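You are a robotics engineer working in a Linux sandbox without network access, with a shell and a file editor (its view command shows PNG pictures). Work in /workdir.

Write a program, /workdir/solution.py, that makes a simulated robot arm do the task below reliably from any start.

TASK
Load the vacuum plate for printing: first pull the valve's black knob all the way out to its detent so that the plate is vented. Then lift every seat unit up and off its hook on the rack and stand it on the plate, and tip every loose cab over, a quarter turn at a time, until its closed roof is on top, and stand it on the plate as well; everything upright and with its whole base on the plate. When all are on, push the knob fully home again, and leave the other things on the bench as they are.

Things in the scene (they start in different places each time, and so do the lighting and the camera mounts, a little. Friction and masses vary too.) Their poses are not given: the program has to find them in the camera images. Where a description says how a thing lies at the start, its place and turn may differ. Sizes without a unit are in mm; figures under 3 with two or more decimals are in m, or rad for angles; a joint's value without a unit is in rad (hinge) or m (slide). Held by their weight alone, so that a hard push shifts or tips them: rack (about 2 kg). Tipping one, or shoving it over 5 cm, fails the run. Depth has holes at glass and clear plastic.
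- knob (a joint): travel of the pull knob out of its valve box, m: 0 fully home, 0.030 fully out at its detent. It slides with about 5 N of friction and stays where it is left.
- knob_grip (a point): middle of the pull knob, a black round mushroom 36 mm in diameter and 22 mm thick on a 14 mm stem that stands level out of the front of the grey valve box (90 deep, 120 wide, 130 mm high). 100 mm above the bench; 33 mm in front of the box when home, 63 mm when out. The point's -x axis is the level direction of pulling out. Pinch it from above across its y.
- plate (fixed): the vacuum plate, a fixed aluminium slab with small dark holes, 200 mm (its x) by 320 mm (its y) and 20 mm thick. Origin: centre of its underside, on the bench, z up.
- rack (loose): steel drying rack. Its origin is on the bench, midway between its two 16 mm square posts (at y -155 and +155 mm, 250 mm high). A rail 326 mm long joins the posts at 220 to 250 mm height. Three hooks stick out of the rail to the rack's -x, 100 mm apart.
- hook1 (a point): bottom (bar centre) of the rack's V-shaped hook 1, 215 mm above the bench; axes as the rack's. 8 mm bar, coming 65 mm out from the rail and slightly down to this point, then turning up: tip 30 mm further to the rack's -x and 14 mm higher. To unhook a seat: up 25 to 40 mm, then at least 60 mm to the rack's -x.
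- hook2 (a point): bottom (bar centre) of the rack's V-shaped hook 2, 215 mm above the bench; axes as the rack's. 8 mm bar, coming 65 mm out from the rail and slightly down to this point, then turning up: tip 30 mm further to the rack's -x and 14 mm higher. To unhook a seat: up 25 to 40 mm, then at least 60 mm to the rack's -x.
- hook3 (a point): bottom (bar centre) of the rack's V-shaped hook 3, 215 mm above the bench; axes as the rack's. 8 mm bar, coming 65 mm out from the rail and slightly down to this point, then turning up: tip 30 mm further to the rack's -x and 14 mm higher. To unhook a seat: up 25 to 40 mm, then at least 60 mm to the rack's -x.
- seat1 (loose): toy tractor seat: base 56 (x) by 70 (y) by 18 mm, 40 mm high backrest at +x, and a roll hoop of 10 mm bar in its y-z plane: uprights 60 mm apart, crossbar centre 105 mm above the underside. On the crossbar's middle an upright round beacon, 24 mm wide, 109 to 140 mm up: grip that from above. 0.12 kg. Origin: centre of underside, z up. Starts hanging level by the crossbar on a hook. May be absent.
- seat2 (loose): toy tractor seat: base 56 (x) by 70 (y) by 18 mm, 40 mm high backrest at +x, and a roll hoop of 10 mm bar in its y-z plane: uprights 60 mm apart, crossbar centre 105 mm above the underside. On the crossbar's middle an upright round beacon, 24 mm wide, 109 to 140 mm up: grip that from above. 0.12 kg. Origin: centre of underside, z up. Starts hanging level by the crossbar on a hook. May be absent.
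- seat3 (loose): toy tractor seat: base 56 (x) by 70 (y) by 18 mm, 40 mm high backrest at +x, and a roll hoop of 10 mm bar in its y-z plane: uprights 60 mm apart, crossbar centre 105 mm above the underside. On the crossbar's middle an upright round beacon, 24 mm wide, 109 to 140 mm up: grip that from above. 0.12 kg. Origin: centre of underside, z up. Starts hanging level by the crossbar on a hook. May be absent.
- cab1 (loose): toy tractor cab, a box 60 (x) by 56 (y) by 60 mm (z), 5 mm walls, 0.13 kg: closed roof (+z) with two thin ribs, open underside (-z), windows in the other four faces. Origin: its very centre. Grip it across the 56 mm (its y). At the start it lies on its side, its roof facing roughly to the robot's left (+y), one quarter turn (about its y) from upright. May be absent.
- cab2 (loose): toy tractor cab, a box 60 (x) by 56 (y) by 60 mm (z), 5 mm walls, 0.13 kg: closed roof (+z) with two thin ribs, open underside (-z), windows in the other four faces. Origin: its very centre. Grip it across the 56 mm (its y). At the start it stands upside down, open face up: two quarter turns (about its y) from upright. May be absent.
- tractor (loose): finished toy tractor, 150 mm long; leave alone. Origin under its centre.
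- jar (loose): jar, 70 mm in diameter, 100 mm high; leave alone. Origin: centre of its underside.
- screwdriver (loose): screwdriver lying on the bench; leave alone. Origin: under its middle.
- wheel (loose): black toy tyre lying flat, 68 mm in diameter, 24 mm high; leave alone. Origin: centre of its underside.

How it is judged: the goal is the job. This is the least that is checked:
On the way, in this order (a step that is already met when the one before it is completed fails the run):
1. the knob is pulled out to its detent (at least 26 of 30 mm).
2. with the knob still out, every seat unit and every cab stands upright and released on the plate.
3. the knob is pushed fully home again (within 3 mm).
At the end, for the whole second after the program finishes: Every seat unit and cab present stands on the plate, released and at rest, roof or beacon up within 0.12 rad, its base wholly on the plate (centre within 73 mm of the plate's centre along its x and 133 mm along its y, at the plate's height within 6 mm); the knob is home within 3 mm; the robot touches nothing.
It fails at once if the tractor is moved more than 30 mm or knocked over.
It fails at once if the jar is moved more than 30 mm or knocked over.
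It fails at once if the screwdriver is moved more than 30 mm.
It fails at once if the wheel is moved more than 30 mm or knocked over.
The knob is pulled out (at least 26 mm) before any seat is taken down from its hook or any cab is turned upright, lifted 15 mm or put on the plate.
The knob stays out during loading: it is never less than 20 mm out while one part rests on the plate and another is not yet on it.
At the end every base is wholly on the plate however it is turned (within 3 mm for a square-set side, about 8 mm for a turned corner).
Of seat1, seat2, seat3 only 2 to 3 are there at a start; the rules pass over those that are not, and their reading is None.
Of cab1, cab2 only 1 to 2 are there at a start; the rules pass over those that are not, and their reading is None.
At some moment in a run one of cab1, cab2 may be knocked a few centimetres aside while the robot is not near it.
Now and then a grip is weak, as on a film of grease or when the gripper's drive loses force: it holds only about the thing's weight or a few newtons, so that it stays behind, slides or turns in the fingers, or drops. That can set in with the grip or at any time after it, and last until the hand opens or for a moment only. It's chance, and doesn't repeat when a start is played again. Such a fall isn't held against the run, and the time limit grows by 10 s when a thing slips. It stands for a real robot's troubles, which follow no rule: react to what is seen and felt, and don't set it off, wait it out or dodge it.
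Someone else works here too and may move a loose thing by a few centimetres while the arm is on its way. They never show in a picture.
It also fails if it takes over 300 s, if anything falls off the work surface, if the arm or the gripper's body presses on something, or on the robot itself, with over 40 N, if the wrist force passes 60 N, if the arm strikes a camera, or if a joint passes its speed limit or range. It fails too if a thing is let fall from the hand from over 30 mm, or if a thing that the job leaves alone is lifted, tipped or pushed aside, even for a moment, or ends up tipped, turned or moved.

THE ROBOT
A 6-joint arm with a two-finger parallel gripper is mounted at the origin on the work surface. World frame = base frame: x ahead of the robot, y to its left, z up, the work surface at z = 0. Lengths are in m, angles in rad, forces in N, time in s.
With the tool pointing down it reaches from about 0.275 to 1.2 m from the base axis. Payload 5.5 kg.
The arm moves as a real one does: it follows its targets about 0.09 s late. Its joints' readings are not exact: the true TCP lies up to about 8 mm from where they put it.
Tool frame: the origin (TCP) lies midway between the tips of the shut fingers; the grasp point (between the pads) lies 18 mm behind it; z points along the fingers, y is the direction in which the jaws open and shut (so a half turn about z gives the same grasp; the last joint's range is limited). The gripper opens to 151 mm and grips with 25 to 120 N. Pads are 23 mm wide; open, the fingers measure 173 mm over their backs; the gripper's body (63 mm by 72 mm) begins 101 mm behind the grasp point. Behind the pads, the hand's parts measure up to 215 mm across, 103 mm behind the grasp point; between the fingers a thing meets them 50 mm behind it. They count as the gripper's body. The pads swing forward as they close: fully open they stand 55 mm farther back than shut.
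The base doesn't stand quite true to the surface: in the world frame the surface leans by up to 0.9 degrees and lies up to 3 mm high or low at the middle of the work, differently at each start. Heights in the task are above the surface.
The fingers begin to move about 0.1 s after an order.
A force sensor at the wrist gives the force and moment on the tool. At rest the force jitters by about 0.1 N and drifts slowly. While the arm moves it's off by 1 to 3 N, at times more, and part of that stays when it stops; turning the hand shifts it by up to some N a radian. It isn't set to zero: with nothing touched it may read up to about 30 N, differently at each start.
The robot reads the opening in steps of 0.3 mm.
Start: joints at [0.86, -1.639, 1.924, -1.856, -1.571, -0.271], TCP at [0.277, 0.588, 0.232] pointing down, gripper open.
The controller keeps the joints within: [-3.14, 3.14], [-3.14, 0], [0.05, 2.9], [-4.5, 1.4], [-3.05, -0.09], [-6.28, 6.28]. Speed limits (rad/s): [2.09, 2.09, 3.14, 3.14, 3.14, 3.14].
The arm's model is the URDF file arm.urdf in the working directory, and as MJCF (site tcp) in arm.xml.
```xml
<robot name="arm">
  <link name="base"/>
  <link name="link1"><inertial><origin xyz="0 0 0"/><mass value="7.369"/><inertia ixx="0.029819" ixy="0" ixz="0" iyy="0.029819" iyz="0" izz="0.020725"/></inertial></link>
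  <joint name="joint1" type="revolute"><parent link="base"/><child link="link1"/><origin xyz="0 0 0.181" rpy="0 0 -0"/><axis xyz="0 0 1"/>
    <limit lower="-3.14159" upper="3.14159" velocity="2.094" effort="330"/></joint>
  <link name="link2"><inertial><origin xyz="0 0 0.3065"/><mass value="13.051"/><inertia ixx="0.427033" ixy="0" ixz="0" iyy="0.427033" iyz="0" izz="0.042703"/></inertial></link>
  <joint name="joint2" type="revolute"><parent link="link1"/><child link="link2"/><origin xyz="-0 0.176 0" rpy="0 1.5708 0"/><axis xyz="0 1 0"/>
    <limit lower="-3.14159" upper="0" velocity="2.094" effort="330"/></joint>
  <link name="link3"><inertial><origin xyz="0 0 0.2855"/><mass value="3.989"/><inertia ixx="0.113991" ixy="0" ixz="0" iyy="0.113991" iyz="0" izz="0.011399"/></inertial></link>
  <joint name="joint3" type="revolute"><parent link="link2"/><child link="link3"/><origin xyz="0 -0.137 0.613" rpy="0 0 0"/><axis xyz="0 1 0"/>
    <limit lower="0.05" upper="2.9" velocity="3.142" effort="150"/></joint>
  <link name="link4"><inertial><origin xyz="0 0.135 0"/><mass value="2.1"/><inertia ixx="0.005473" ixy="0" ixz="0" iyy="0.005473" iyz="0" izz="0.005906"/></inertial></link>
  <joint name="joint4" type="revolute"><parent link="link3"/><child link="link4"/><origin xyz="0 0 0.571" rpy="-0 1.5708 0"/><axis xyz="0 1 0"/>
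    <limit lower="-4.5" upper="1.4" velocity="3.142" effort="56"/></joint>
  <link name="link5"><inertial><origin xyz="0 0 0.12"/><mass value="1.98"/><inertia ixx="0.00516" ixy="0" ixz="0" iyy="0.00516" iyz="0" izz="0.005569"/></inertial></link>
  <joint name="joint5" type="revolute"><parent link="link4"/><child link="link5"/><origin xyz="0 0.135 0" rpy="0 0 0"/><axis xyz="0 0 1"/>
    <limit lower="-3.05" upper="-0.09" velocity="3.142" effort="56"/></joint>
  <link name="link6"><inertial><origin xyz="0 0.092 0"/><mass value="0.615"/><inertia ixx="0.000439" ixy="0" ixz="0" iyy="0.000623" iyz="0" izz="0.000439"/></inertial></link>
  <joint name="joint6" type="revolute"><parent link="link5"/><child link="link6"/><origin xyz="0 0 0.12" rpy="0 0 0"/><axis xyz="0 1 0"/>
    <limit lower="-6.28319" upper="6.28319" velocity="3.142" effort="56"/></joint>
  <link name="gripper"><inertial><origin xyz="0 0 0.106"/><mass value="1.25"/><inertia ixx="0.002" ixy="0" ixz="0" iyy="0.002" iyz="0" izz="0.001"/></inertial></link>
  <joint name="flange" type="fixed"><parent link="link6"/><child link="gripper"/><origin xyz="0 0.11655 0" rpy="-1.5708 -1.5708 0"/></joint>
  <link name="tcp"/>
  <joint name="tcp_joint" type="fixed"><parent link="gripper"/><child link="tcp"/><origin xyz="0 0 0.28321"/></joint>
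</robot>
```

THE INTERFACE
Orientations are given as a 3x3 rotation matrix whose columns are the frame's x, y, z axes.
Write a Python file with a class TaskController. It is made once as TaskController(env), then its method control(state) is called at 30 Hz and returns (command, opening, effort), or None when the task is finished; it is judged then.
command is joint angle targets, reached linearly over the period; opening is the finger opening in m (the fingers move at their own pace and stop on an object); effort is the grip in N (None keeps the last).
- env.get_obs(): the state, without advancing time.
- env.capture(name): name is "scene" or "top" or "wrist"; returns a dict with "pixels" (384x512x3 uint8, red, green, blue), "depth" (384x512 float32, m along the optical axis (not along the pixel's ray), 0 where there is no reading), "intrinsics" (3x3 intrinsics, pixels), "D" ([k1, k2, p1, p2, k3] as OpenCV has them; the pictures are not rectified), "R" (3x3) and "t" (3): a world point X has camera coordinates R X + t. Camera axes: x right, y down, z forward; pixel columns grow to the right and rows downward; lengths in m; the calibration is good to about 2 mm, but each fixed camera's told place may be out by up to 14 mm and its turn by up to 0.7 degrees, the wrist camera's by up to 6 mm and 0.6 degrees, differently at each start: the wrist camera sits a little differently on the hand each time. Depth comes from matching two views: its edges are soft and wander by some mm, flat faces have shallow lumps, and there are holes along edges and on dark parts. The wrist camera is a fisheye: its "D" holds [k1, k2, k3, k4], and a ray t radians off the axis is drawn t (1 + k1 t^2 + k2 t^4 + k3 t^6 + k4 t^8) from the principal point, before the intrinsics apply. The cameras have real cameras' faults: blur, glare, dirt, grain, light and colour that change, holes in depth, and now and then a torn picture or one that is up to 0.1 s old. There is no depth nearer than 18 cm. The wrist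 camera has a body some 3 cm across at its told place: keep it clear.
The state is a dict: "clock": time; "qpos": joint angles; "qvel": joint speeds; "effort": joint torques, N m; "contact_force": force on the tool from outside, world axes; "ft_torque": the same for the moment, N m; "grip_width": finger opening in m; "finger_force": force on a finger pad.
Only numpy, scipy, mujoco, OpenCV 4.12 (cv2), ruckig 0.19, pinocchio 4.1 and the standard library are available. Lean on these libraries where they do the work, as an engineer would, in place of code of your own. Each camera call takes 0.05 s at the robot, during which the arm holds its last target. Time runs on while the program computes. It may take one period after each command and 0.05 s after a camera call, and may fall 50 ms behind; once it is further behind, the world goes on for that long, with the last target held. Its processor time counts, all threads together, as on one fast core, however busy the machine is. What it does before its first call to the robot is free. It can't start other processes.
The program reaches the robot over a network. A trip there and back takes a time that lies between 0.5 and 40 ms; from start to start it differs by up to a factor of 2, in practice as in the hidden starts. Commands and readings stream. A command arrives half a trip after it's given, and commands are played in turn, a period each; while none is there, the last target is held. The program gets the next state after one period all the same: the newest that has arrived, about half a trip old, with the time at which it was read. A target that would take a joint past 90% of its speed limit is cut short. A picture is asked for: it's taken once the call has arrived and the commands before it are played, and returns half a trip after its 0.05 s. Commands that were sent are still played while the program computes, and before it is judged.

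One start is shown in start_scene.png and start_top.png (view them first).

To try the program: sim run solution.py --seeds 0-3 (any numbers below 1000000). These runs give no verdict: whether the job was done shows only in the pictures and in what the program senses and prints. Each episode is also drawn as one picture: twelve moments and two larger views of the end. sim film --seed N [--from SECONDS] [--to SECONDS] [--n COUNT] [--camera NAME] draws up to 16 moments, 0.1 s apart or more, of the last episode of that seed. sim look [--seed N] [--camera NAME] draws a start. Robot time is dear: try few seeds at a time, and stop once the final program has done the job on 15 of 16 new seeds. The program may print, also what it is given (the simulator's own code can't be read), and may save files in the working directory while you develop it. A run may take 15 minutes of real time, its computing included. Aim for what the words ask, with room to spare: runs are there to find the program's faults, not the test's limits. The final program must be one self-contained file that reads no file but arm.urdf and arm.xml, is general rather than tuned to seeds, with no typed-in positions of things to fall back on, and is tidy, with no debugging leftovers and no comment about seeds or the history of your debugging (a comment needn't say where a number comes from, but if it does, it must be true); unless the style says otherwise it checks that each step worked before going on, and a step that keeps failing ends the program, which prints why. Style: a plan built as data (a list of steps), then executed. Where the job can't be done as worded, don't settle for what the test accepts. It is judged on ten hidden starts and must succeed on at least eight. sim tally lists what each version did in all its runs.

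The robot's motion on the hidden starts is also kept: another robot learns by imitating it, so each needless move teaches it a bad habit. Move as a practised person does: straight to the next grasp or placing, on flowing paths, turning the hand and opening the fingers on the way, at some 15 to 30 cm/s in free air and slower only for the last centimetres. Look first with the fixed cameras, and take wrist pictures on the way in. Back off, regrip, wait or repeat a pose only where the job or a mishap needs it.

```bash
cd /workdir; ls -la; cat arm.xml; sim --help; nproc
```

View /workdir/start_scene.png

View /workdir/start_top.png

```text
total 728
drwxr-xr-x  3 agent agent   4096 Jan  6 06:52 .
drwxr-xr-x 23 root  root    4096 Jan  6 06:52 ..
-rw-r--r--  1 agent agent   2863 Jan  1  1970 arm.urdf
-rw-r--r--  1 agent agent   1917 Jan  1  1970 arm.xml
drwxr-xr-x  2 agent agent   4096 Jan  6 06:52 pics
-rw-r--r--  1 agent agent 402550 Jan  1  1970 start_scene.png
-rw-r--r--  1 agent agent 317566 Jan  1  1970 start_top.png
<mujoco model="arm">
  <compiler angle="radian" eulerseq="XYZ"/>
  <worldbody>
    <body name="link1" pos="0 0 0.181" euler="0 0 -0">
      <joint name="joint1" axis="0 0 1" range="-3.14159 3.14159" armature="7.42"/>
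      <inertial pos="0 0 0" mass="7.369" fullinertia="0.029819 0.029819 0.020725 0 0 0"/>
      <body name="link2" pos="-0 0.176 0" euler="0 1.5708 0">
        <joint name="joint2" axis="0 1 0" range="-3.14159 0" armature="7.43"/>
        <inertial pos="0 0 0.3065" mass="13.051" fullinertia="0.427033 0.427033 0.042703 0 0 0"/>
        <body name="link3" pos="0 -0.137 0.613" euler="0 0 0">
          <joint name="joint3" axis="0 1 0" range="0.05 2.9" armature="2.79"/>
          <inertial pos="0 0 0.2855" mass="3.989" fullinertia="0.113991 0.113991 0.011399 0 0 0"/>
          <body name="link4" pos="0 0 0.571" euler="-0 1.5708 0">
            <joint name="joint4" axis="0 1 0" range="-4.5 1.4" armature="0.85"/>
            <inertial pos="0 0.135 0" mass="2.1" fullinertia="0.005473 0.005473 0.005906 0 0 0"/>
            <body name="link5" pos="0 0.135 0" euler="0 0 0">
              <joint name="joint5" axis="0 0 1" range="-3.05 -0.09" armature="0.842"/>
              <inertial pos="0 0 0.12" mass="1.98" fullinertia="0.00516 0.00516 0.005569 0 0 0"/>
              <body name="link6" pos="0 0 0.12" euler="0 0 0">
                <joint name="joint6" axis="0 1 0" range="-6.28319 6.28319" armature="0.833"/>
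                <inertial pos="0 0.092 0" mass="0.615" fullinertia="0.000439 0.000623 0.000439 0 0 0"/>
                <body name="gripper" pos="0 0.11655 0" euler="-1.5708 -1.5708 0">
                  <inertial pos="0 0 0.106" mass="1.25" diaginertia="0.002 0.002 0.001"/>
                  <site name="tcp" pos="0 0 0.28321"/>
                </body>
              </body>
            </body>
          </body>
        </body>
      </body>
    </body>
  </worldbody>
</mujoco>usage: sim [-h] {run,look,film,tally} ...

positional arguments:
  {run,look,film,tally}

options:
  -h, --help            show this help message and exit
4
```

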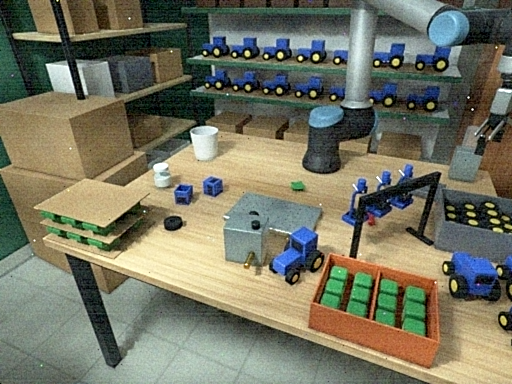

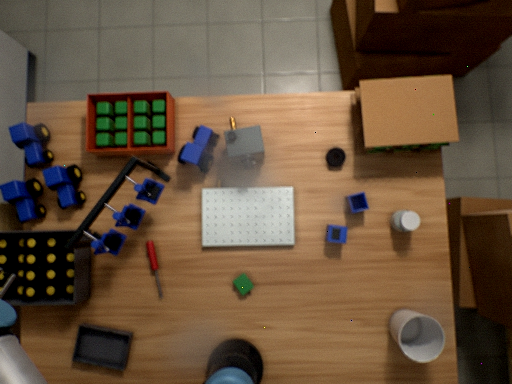

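```bash
cd /workdir; for c in run look film tally; do sim $c --help; done; ls pics; python3 -c "import cv2,mujoco,ruckig,pinocchio,scipy;print(mujoco.__version__,scipy.__version__)"; python3 -c "import matplotlib"; sim look --seed 1; sim tally
```

```text
usage: sim run [-h] [--seeds SEEDS] [--film] program

positional arguments:
  program

options:
  -h, --help     show this help message and exit
  --seeds SEEDS
  --film
usage: sim look [-h] [--seed SEED] [--camera CAMERA]

options:
  -h, --help       show this help message and exit
  --seed SEED
  --camera CAMERA
usage: sim film [-h] [--seed SEED] [--from START] [--to STOP] [--n N]
                [--camera CAMERA]

options:
  -h, --help       show this help message and exit
  --seed SEED
  --from START
  --to STOP
  --n N
  --camera CAMERA
usage: sim tally [-h] [program]

positional arguments:
  program

options:
  -h, --help  show this help message and exit
3.10.0 1.16.1
picture: /workdir/pics/look_1.png
no runs yet
Traceback (most recent call last):
  File "<string>", line 1, in <module>
    import matplotlib
ModuleNotFoundError: No module named 'matplotlib'
```

```bash
cd /workdir; for s in 2 3 4 5 6 7; do sim look --seed $s --camera top; done; ls pics; python3 -c "
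import cv2,glob
for f in glob.glob('pics/*'): print(f,cv2.imread(f).shape)"
```

View /workdir/pics/look_1.png

```text
picture: /workdir/pics/look_2.png
picture: /workdir/pics/look_3.png
picture: /workdir/pics/look_4.png
picture: /workdir/pics/look_5.png
picture: /workdir/pics/look_6.png
picture: /workdir/pics/look_7.png
look_1.png
look_2.png
look_3.png
look_4.png
look_5.png
look_6.png
look_7.png
pics/look_5.png (384, 512, 3)
pics/look_4.png (384, 512, 3)
pics/look_3.png (384, 512, 3)
pics/look_6.png (384, 512, 3)
pics/look_7.png (384, 512, 3)
pics/look_1.png (384, 512, 3)
pics/look_2.png (384, 512, 3)
```

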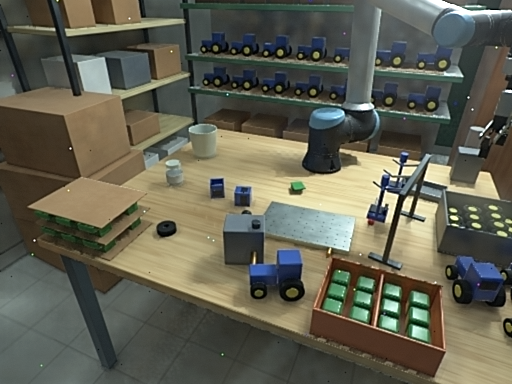

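```bash
cd /workdir; mkdir -p dev data; python3 -c "
import cv2,numpy as np
im=[cv2.imread(f'pics/look_{s}.png') for s in range(2,8)]
cv2.imwrite('dev/m.png',np.vstack([np.hstack(im[:3]),np.hstack(im[3:])]))"
cat > dev/grab.py <<'E'
import pickle,time,os,numpy as np
class TaskController:
    def __init__(s,env):
        s.env=env
    def control(s,st):
        d={'st':st}
        for n in ('top','scene','wrist'):
            d[n]=[s.env.capture(n) for _ in range(3)]
        d['st2']=s.env.get_obs()
        i=0
        while os.path.exists(f'/workdir/data/g{i}.pkl'): i+=1
        pickle.dump(d,open(f'/workdir/data/g{i}.pkl','wb'))
        print(i,st,d['st2']['clock'],os.getcwd())
        return None
E
sim run dev/grab.py --seeds 0-0; ls data
```

View /workdir/dev/m.png

```text
seed 0: ran (1.92 s)
  peaks (forces smoothed over 0.04 s; joint_speed as a share of its limit): {'wrist_N': 0.03, 'joint_speed': 0.0}
  printed:
    0 {'clock': 0.0, 'qpos': array([ 0.8599694 , -1.63871685,  1.92425872, -1.85628844, -1.57079914,
           -0.27107983]), 'qvel': array([ 1.11475512e-03, -6.72968827e-04, -2.32860081e-03, -7.33076668e-04,
           -2.17999997e-03, -4.61636589e-05]), 'effort': array([-5.58953096e-03, -4.05407049e+01, -4.72257233e+01, -4.57939160e+00,
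           -1.64905335e-02,  1.30355690e-02]), 'contact_force': array([ 2.7407283 ,  5.1260526 , -8.57710332]), 'ft_torque': array([ 0.11735552, -0.15471437, -0.05443311]), 'finger_force': 0.0, 'grip_width': 0.150788} 0.6083 /workdir
1 run
g0.pkl
```

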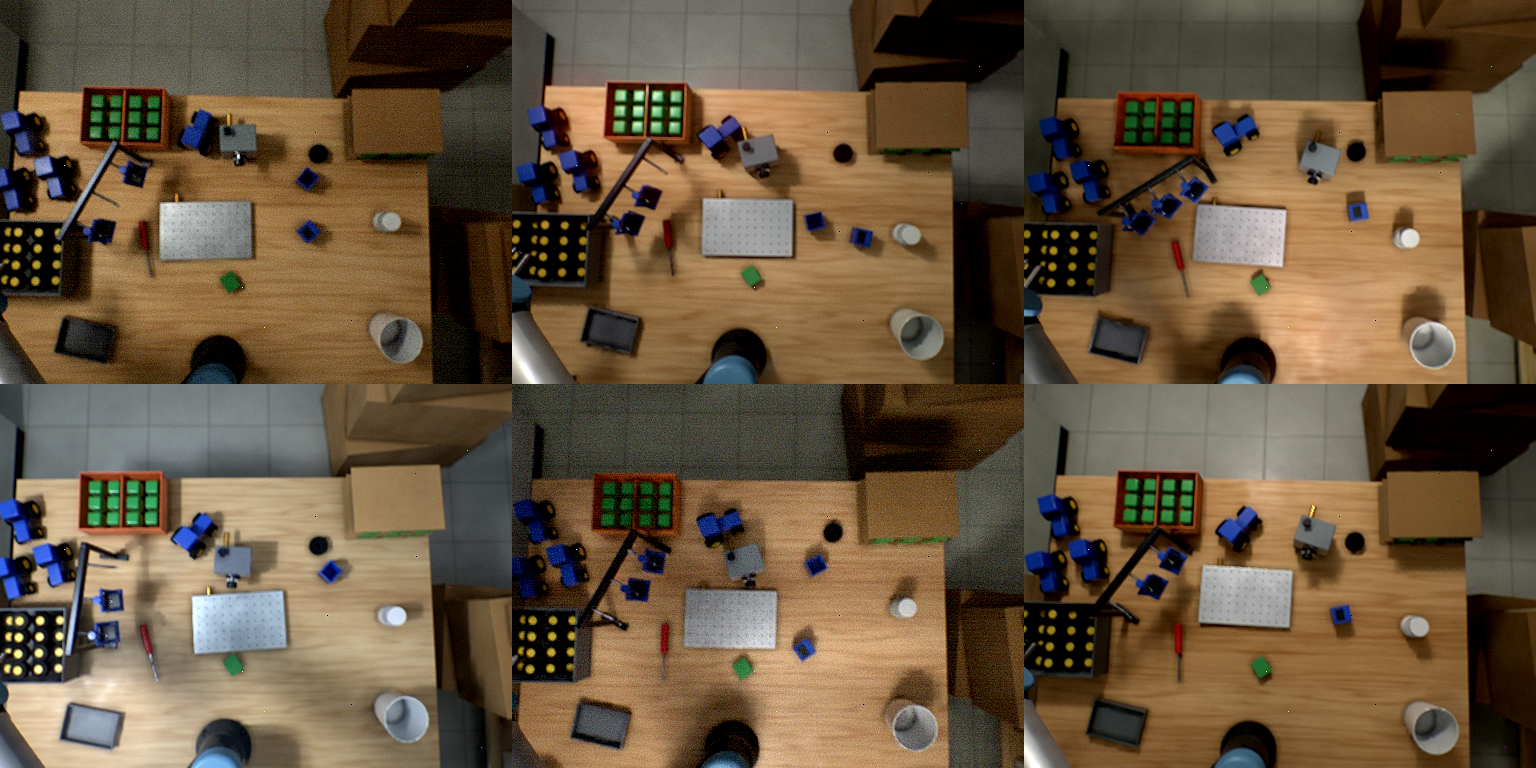

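```bash
cd /workdir; sim run dev/grab.py --seeds 1-15 | grep -E "seed|^    [0-9]+ " | cut -c1-30; cat > dev/v1.py <<'E'
import pickle,numpy as np,cv2
np.set_printoptions(precision=4,suppress=True)
for i in (0,1):
  d=pickle.load(open(f'data/g{i}.pkl','rb'))
  for n in ('top','scene','wrist'):
    c=d[n][0]; print(n,c.keys()); print(c['intrinsics'],c['D'],c['R'],-c['R'].T@c['t'],sep='\n')
d=pickle.load(open(f'data/g0.pkl','rb'))
rows=[]
for n in ('top','scene','wrist'):
    c=d[n][0]; z=c['depth']; lo,hi=np.percentile(z[z>0],[1,85])
    v=cv2.applyColorMap(np.clip((z-lo)/(hi-lo)*255,0,255).astype(np.uint8),cv2.COLORMAP_TURBO); v[z==0]=0
    rows.append(np.vstack([c['pixels'][...,::-1],v]))
cv2.imwrite('dev/m.png',np.hstack(rows))
E
python3 dev/v1.py
```

View /workdir/dev/m.png

```text
seed 1: ran (1.84 s)
    3 {'clock': 0.0, 'qpos': a
seed 2: ran (1.86 s)
    1 {'clock': 0.0, 'qpos': a
seed 3: ran (1.88 s)
    2 {'clock': 0.0, 'qpos': a
seed 4: ran (1.87 s)
    4 {'clock': 0.0, 'qpos': a
seed 5: ran (1.89 s)
    6 {'clock': 0.0, 'qpos': a
seed 6: ran (1.87 s)
    5 {'clock': 0.0, 'qpos': a
seed 7: ran (1.87 s)
    7 {'clock': 0.0, 'qpos': a
seed 8: ran (1.85 s)
    8 {'clock': 0.0, 'qpos': a
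seed 9: ran (1.92 s)
    9 {'clock': 0.0, 'qpos': a
seed 10: ran (1.88 s)
    11 {'clock': 0.0, 'qpos': 
seed 11: ran (1.84 s)
    10 {'clock': 0.0, 'qpos': 
seed 12: ran (1.87 s)
    12 {'clock': 0.0, 'qpos': 
seed 13: ran (1.85 s)
    13 {'clock': 0.0, 'qpos': 
seed 14: ran (1.85 s)
    14 {'clock': 0.0, 'qpos': 
seed 15: ran (1.92 s)
    15 {'clock': 0.0, 'qpos': 
top dict_keys(['pixels', 'depth', 'intrinsics', 'D', 'R', 't'])
[[368.848    0.     257.58  ]
 [  0.     368.7307 191.2493]
 [  0.       0.       1.    ]]
[ 0.0076 -0.0499 -0.0001 -0.0005  0.0331]
[[-0.013  -0.9999 -0.007 ]
 [-0.9957  0.0136 -0.0912]
 [ 0.0913  0.0057 -0.9958]]
[ 0.4838 -0.1321  1.3061]
scene dict_keys(['pixels', 'depth', 'intrinsics', 'D', 'R', 't'])
[[338.624   0.    255.5  ]
 [  0.    338.624 191.5  ]
 [  0.      0.      1.   ]]
[-0.05  0.06  0.    0.    0.  ]
[[-0.4181  0.9081  0.0217]
 [ 0.4678  0.2357 -0.8518]
 [-0.7787 -0.346  -0.5234]]
[1.4824 0.2973 0.7591]
wrist dict_keys(['pixels', 'depth', 'intrinsics', 'D', 'R', 't'])
[[189.64   0.   255.5 ]
 [  0.   190.08 191.5 ]
 [  0.     0.     1.  ]]
[0.3497 0.0012 0.     0.    ]
[[ 0.9046 -0.4263 -0.    ]
 [-0.401  -0.8508  0.3396]
 [-0.1448 -0.3072 -0.9406]]
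[0.2955 0.6804 0.4547]
top dict_keys(['pixels', 'depth', 'intrinsics', 'D', 'R', 't'])
[[368.848    0.     257.58  ]
 [  0.     368.7307 191.2493]
 [  0.       0.       1.    ]]
[ 0.0076 -0.0499 -0.0001 -0.0005  0.0331]
[[ 0.0108 -0.9999  0.0134]
 [-0.9947 -0.0121 -0.1022]
 [ 0.1024 -0.0122 -0.9947]]
[ 0.47   -0.1092  1.334 ]
scene dict_keys(['pixels', 'depth', 'intrinsics', 'D', 'R', 't'])
[[338.624   0.    255.5  ]
 [  0.    338.624 191.5  ]
 [  0.      0.      1.   ]]
[-0.05  0.06  0.    0.    0.  ]
[[-0.4209  0.9071 -0.0073]
 [ 0.474   0.2131 -0.8544]
 [-0.7735 -0.363  -0.5196]]
[1.4964 0.31   0.7364]
wrist dict_keys(['pixels', 'depth', 'intrinsics', 'D', 'R', 't'])
[[189.64   0.   255.5 ]
 [  0.   190.08 191.5 ]
 [  0.     0.     1.  ]]
[0.3497 0.0012 0.     0.    ]
[[ 0.9046 -0.4263 -0.    ]
 [-0.401  -0.8508  0.3396]
 [-0.1448 -0.3072 -0.9406]]
[0.2955 0.6804 0.4547]
```

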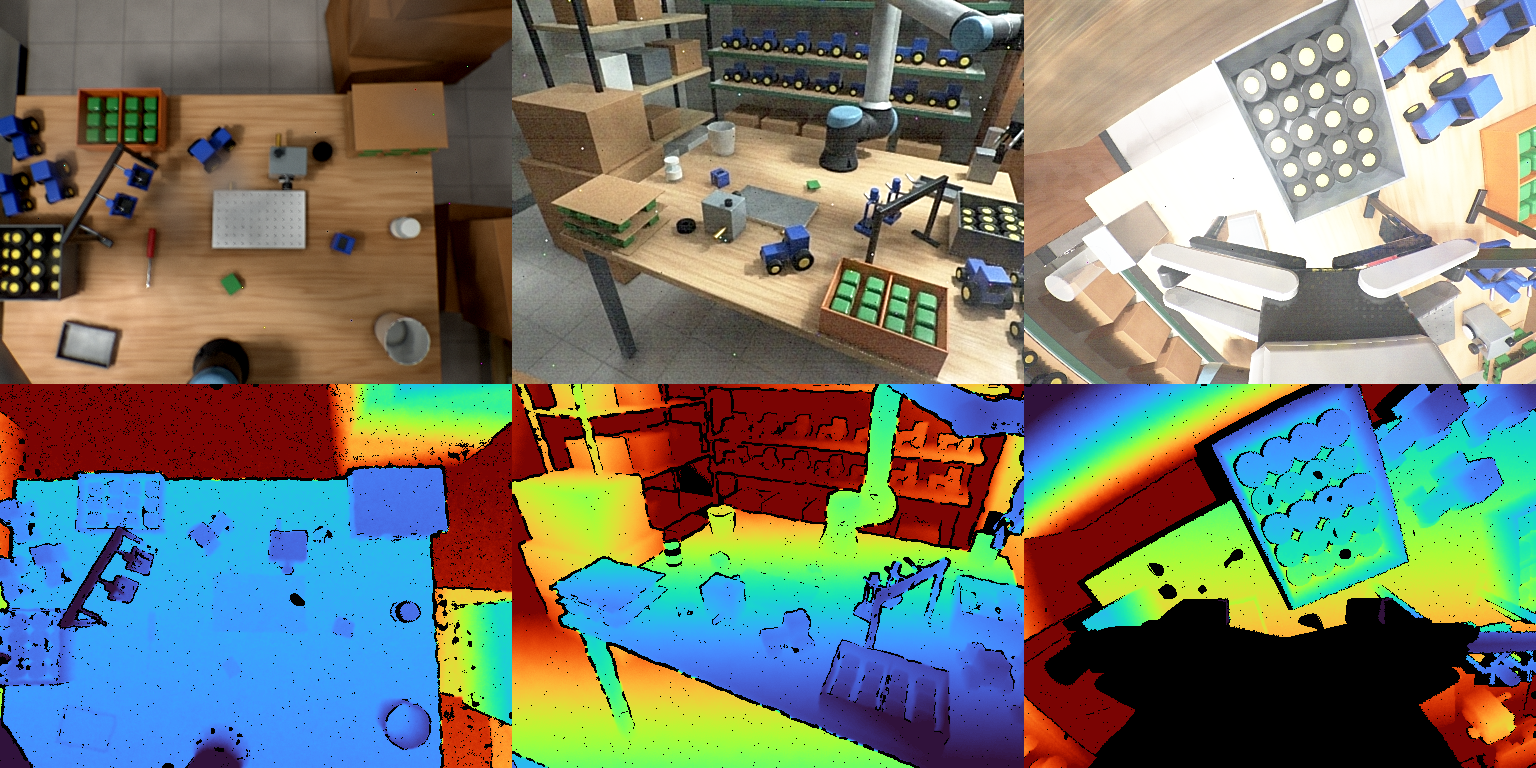

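```bash
cd /workdir; cat > dev/lib.py <<'E'
import pickle,numpy as np,cv2,mujoco
np.set_printoptions(precision=4,suppress=True,linewidth=160)
M=mujoco.MjModel.from_xml_path('/workdir/arm.xml');D=mujoco.MjData(M)
def fk(q):
    D.qpos[:]=q;mujoco.mj_kinematics(M,D);return D.site_xpos[0].copy(),D.site_xmat[0].reshape(3,3).copy()
_r={}
def rays(c):
    k=(len(c['D']),float(c['intrinsics'][0,0]))
    if k not in _r:
        u,v=np.meshgrid(np.arange(512.),np.arange(384.));p=np.stack([u,v],-1).reshape(-1,1,2)
        if len(c['D'])==4:
            K=c['intrinsics'];x=(u-K[0,2])/K[0,0];y=(v-K[1,2])/K[1,1];r=np.hypot(x,y)
            t=np.linspace(0,1.5,2000);d=c['D'];th=np.interp(r,t*(1+d[0]*t**2+d[1]*t**4+d[2]*t**6+d[3]*t**8),t)
            s=np.tan(th)/np.maximum(r,1e-9);n=np.stack([x*s,y*s],-1)
        else: n=cv2.undistortPoints(p,c['intrinsics'],np.array(c['D'])).reshape(384,512,2)
        _r[k]=np.dstack([n,np.ones((384,512))])
    return _r[k]
def cloud(c):
    return (rays(c)*c['depth'][...,None]-c['t'])@c['R']
def load(i): return pickle.load(open(f'/workdir/data/g{i}.pkl','rb'))
def cm(h,lo,hi,valid):
    v=cv2.applyColorMap(np.clip((h-lo)/(hi-lo)*255,0,255).astype(np.uint8),cv2.COLORMAP_TURBO); v[~valid]=0; return v
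E
cat > dev/v2.py <<'E'
from lib import *
d=load(0);p,R=fk(d['st']['qpos']);c=d['wrist'][0]
print(p,R);print('cam in tool',R.T@(-c['R'].T@c['t']-p),R.T@c['R'].T,sep='\n')
rows=[]
for i in (0,4):
  d=load(i);c=d['top'][0];P=cloud(c)
  a=c['pixels'][...,::-1];b=cm(P[...,2],-.02,.26,c['depth']>0)
  rows.append(np.hstack([cv2.resize(x[110:290,50:430],None,fx=2.5,fy=2.5,interpolation=cv2.INTER_NEAREST) for x in (a,b)]))
cv2.imwrite('dev/m.png',np.vstack(rows))
im=[load(i)['wrist'][2]['pixels'][...,::-1] for i in range(1,7)]
cv2.imwrite('dev/m2.png',np.vstack([np.hstack(im[:3]),np.hstack(im[3:])]))
for i in range(16):
  d=load(i);o=[]
  for n in('top','scene','wrist'):
    c=d[n][0];P=cloud(c)[c['depth']>0]
    m=(abs(P[:,2])<.04)&(P[:,0]>0.1)&(P[:,0]<.9)&(abs(P[:,1])<.7);Q=P[m];A=np.c_[Q[:,0]-.6,Q[:,1],np.ones(len(Q))];k=np.ones(len(Q),bool)
    for t in(.02,.01,.006,.004,.004):
        w=np.linalg.lstsq(A[k],Q[k,2],rcond=None)[0];r=Q[:,2]-A@w;k=abs(r)<t
    o+=[*w,r[k].std()]
  print(i,np.array(o), d['st2']['clock'])
E
PYTHONPATH=dev python3 dev/v2.py
```

View /workdir/dev/m.png

View /workdir/dev/m2.png

```text
Traceback (most recent call last):
  File "/workdir/dev/v2.py", line 1, in <module>
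    from lib import *
  File "/workdir/dev/lib.py", line 1, in <module>
    import pickle,numpy as np,cv2,mujoco
ModuleNotFoundError: No module named 'cv2'
```

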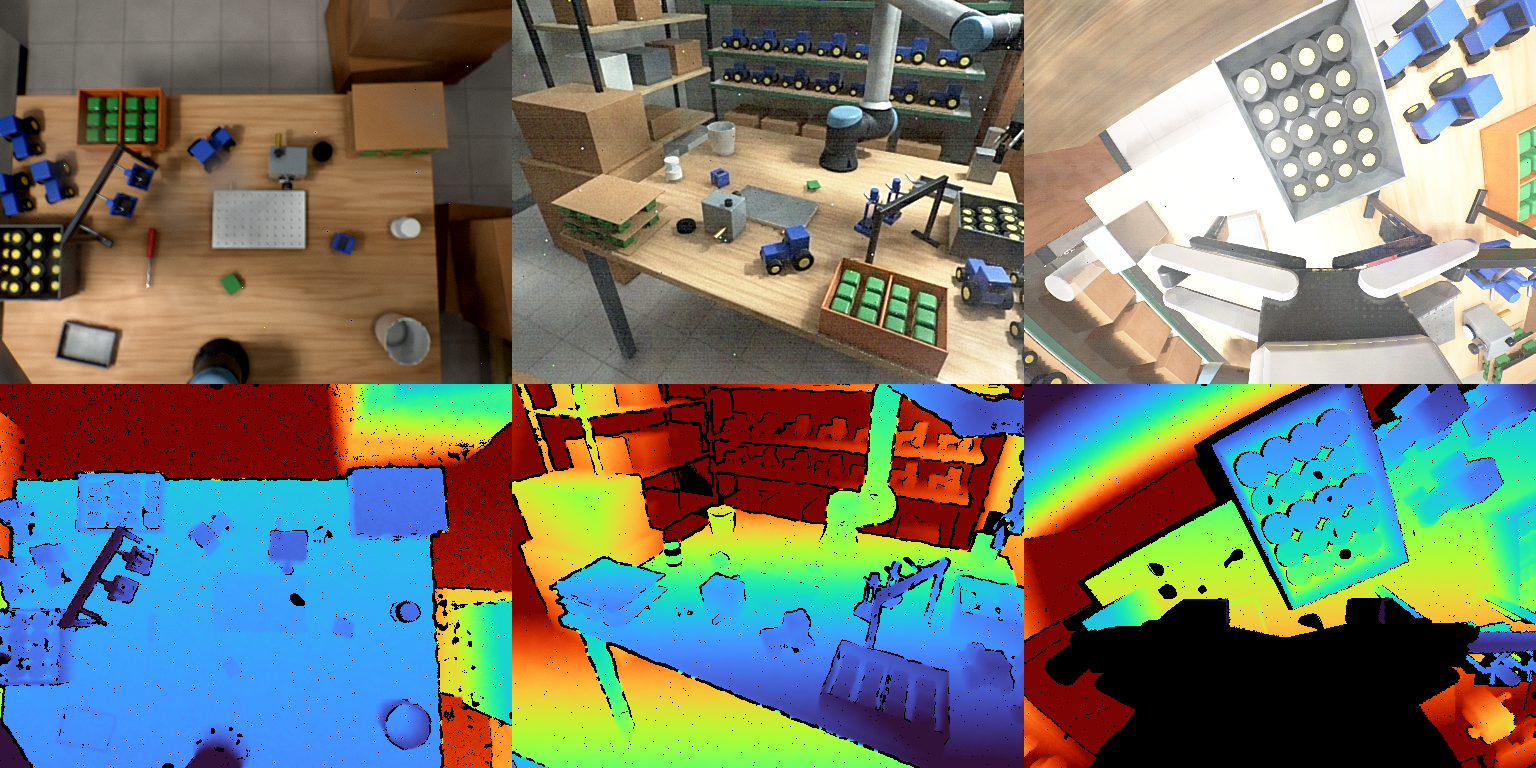

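```text
The path /workdir/dev/m2.png does not exist. Please provide a valid path.
```

```bash
cd /workdir; python3 dev/v2.py
```

View /workdir/dev/m.png

View /workdir/dev/m2.png

```text
[0.2767 0.5881 0.232 ] [[ 0.4257  0.9049 -0.    ]
 [ 0.9049 -0.4257 -0.    ]
 [-0.0001 -0.     -1.    ]]
cam in tool
[ 0.0915 -0.0223 -0.2228]
[[-0.0007 -0.9406 -0.3396]
 [ 1.     -0.0006 -0.0002]
 [ 0.     -0.3396  0.9406]]
0 [-0.0038  0.0105  0.01    0.0021 -0.0081  0.0163  0.0127  0.0018 -0.0154 -0.001   0.0007  0.0014] 0.6083
1 [ 0.0062  0.0135  0.0134  0.0021  0.0019  0.0202 -0.0063  0.0018  0.0007 -0.0028  0.0037  0.0015] 0.5583
2 [ 0.0122 -0.0032 -0.0012  0.0022  0.0177  0.0002 -0.0115  0.0018  0.0027 -0.0077 -0.0027  0.0015] 0.575
3 [-0.0174  0.0085 -0.0095  0.0022 -0.0114  0.0039 -0.007   0.0018 -0.0224 -0.0131 -0.0023  0.0015] 0.5417
4 [-0.0118  0.0011 -0.0115  0.0022 -0.0165 -0.0044  0.0152  0.0018 -0.019  -0.0153 -0.0036  0.0015] 0.5667
5 [-0.0092 -0.0033  0.0022  0.0021 -0.0065  0.0051  0.0032  0.0018 -0.0218 -0.0104  0.0058  0.0014] 0.5667
6 [-0.0017  0.0138 -0.0076  0.0022 -0.0067  0.007   0.0098  0.0018 -0.0058  0.0012 -0.0015  0.0014] 0.5833
7 [ 0.0153  0.0123  0.0008  0.0021  0.0005  0.0155  0.0081  0.0018 -0.0008 -0.0052  0.0077  0.0014] 0.5583
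8 [-0.0066 -0.0033  0.0046  0.0022  0.0013 -0.0094 -0.0101  0.0018 -0.0076 -0.0162  0.0034  0.0015] 0.55
9 [-0.0091 -0.0062 -0.0022  0.0022 -0.0063  0.003  -0.008   0.0018 -0.0126 -0.0117 -0.0014  0.0015] 0.6083
10 [-0.0007 -0.0058 -0.0042  0.0022  0.0006 -0.0077 -0.0011  0.0018  0.0062 -0.0213 -0.0012  0.0015] 0.5417
11 [-0.0137  0.0161  0.001   0.0021 -0.0053  0.012   0.0015  0.0018 -0.0217 -0.0032 -0.0056  0.0014] 0.575
12 [ 0.0142 -0.0006 -0.0063  0.0021  0.0169 -0.0133 -0.008   0.0019 -0.0017 -0.0178  0.0006  0.0015] 0.5667
13 [ 0.0036  0.0091  0.0098  0.0022 -0.0041  0.0035 -0.0048  0.0018 -0.0083 -0.0046  0.005   0.0014] 0.55
14 [ 0.0073 -0.0076  0.001   0.0022  0.0095  0.0047 -0.0082  0.0018 -0.0029 -0.0136 -0.0044  0.0015] 0.55
15 [-0.0036  0.0169  0.0042  0.0022  0.0046  0.0196 -0.0121  0.0018 -0.0115 -0.006   0.0024  0.0014] 0.6083
```

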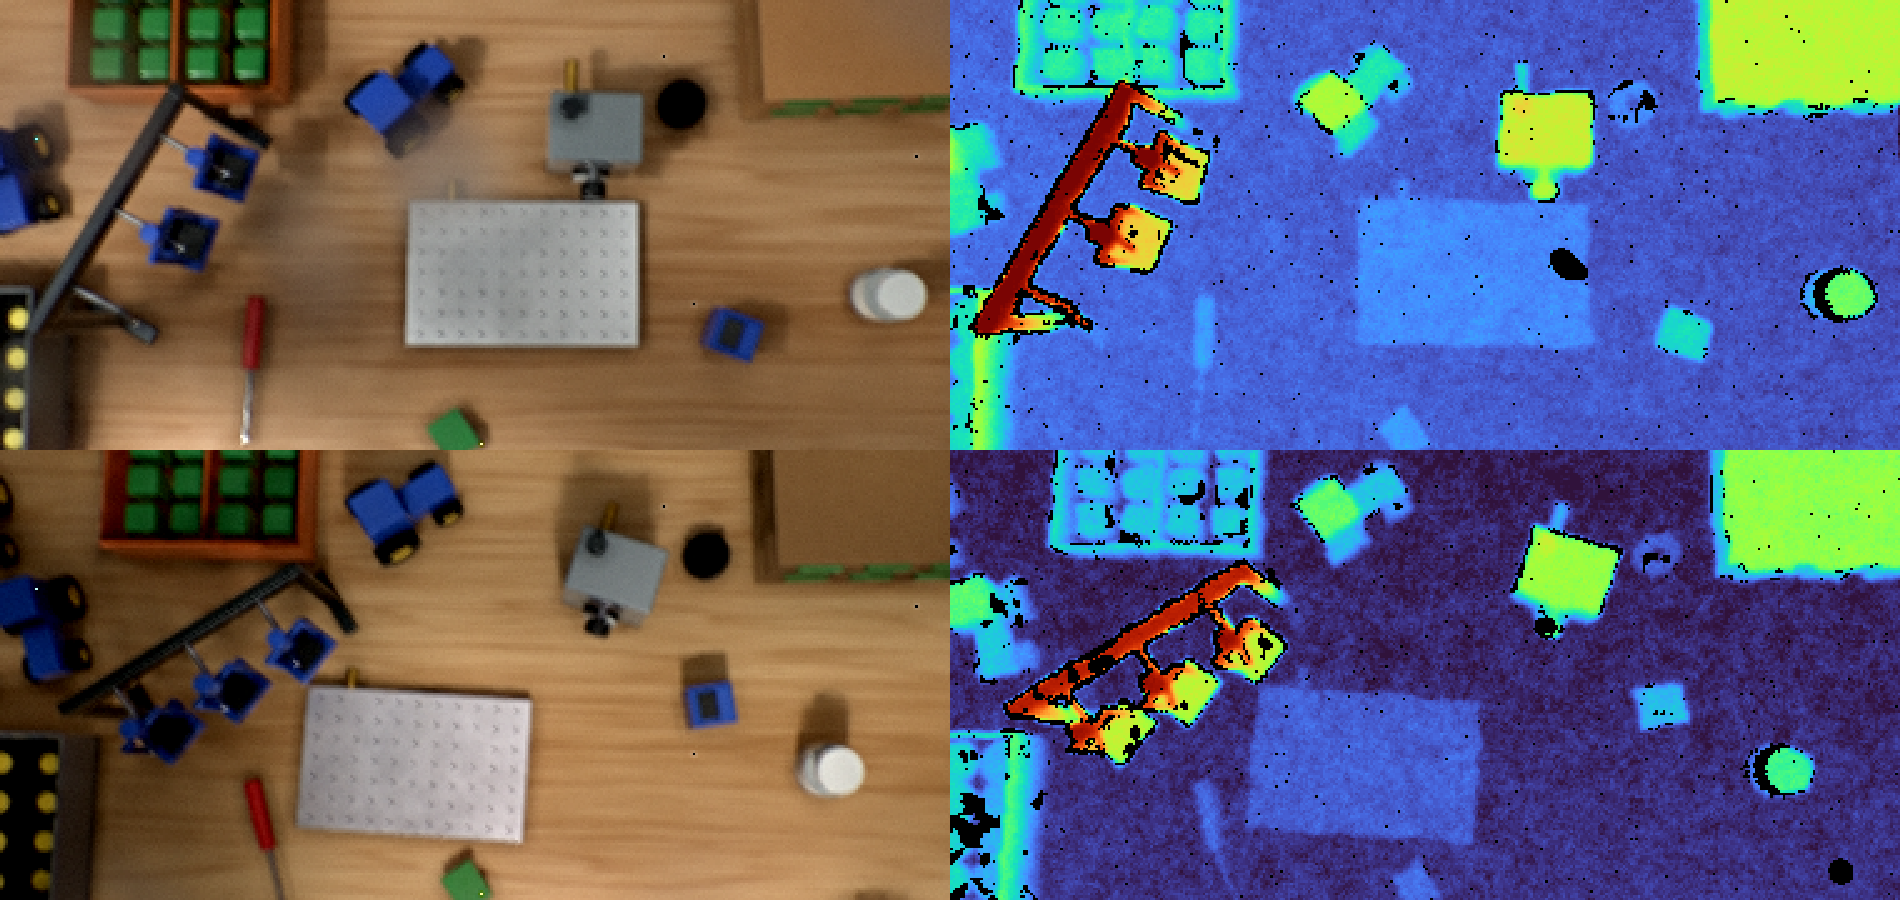

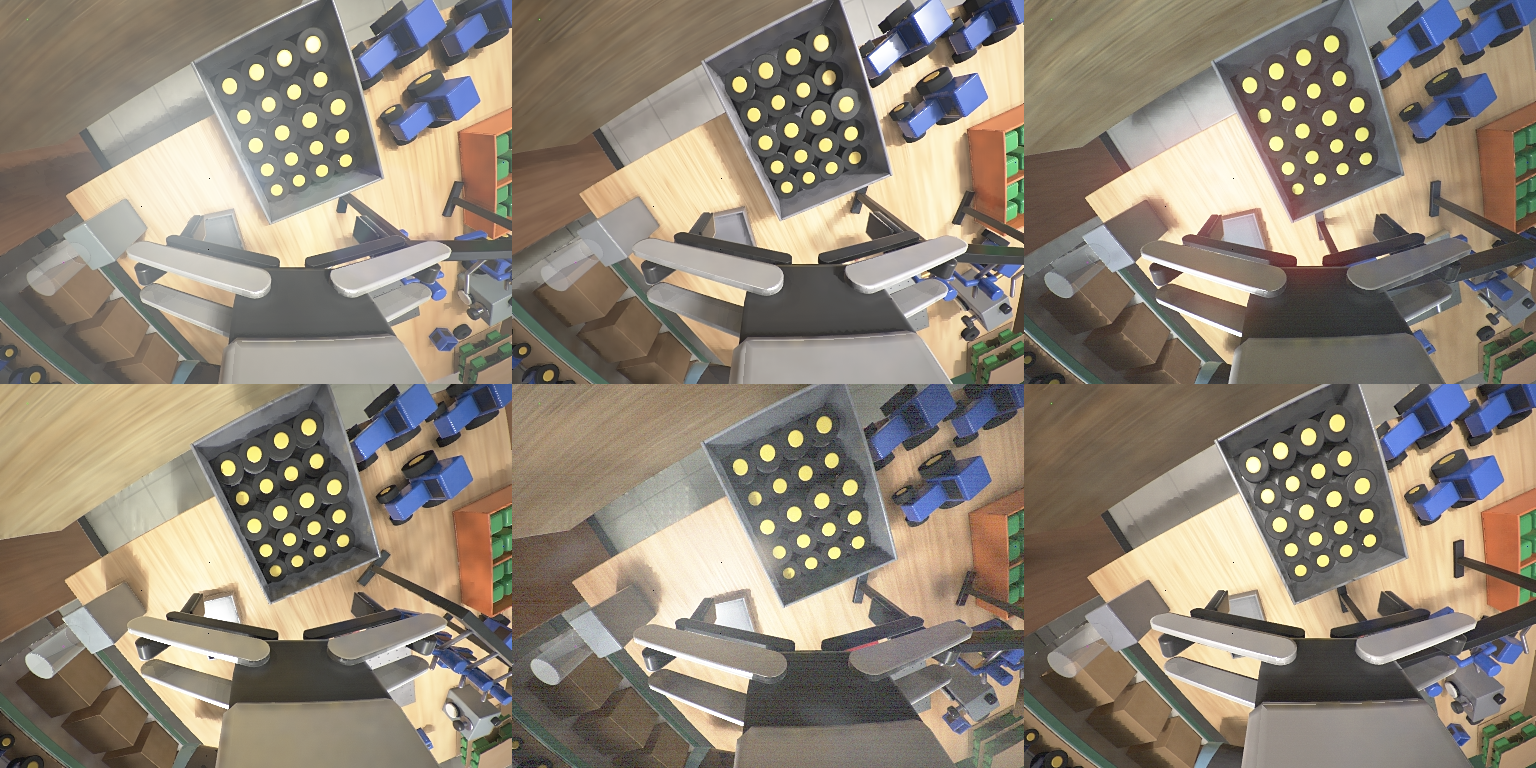

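```bash
cd /workdir; cat > dev/v3.py <<'E'
from lib import *
rows=[]
ims=[]
for i in range(16):
  d=load(i);c=d['top'][0];P=cloud(c);a=c['pixels'][...,::-1]
  ims.append(cv2.resize(a[110:290,50:430],None,fx=1.3,fy=1.3,interpolation=cv2.INTER_CUBIC))
  if i==1:
    for u,v in[(308,180),(308,231),(238,138),(240,160),(125,170),(90,232),(205,230)]: print(u,v,P[v,u])
cv2.imwrite('dev/m.png',np.vstack([np.hstack(ims[k:k+4]) for k in range(0,16,4)]))
E
python3 dev/v3.py
```

View /workdir/dev/m.png

```text
308 180 [ 0.6485 -0.3068  0.0167]
308 231 [ 0.4657 -0.2981  0.0713]
238 138 [ 0.7679 -0.0575  0.1435]
240 160 [ 0.6984 -0.0644  0.1232]
125 170 [0.636  0.2615 0.2745]
90 232 [0.4569 0.3529 0.2725]
205 230 [0.4652 0.0564 0.0411]
```

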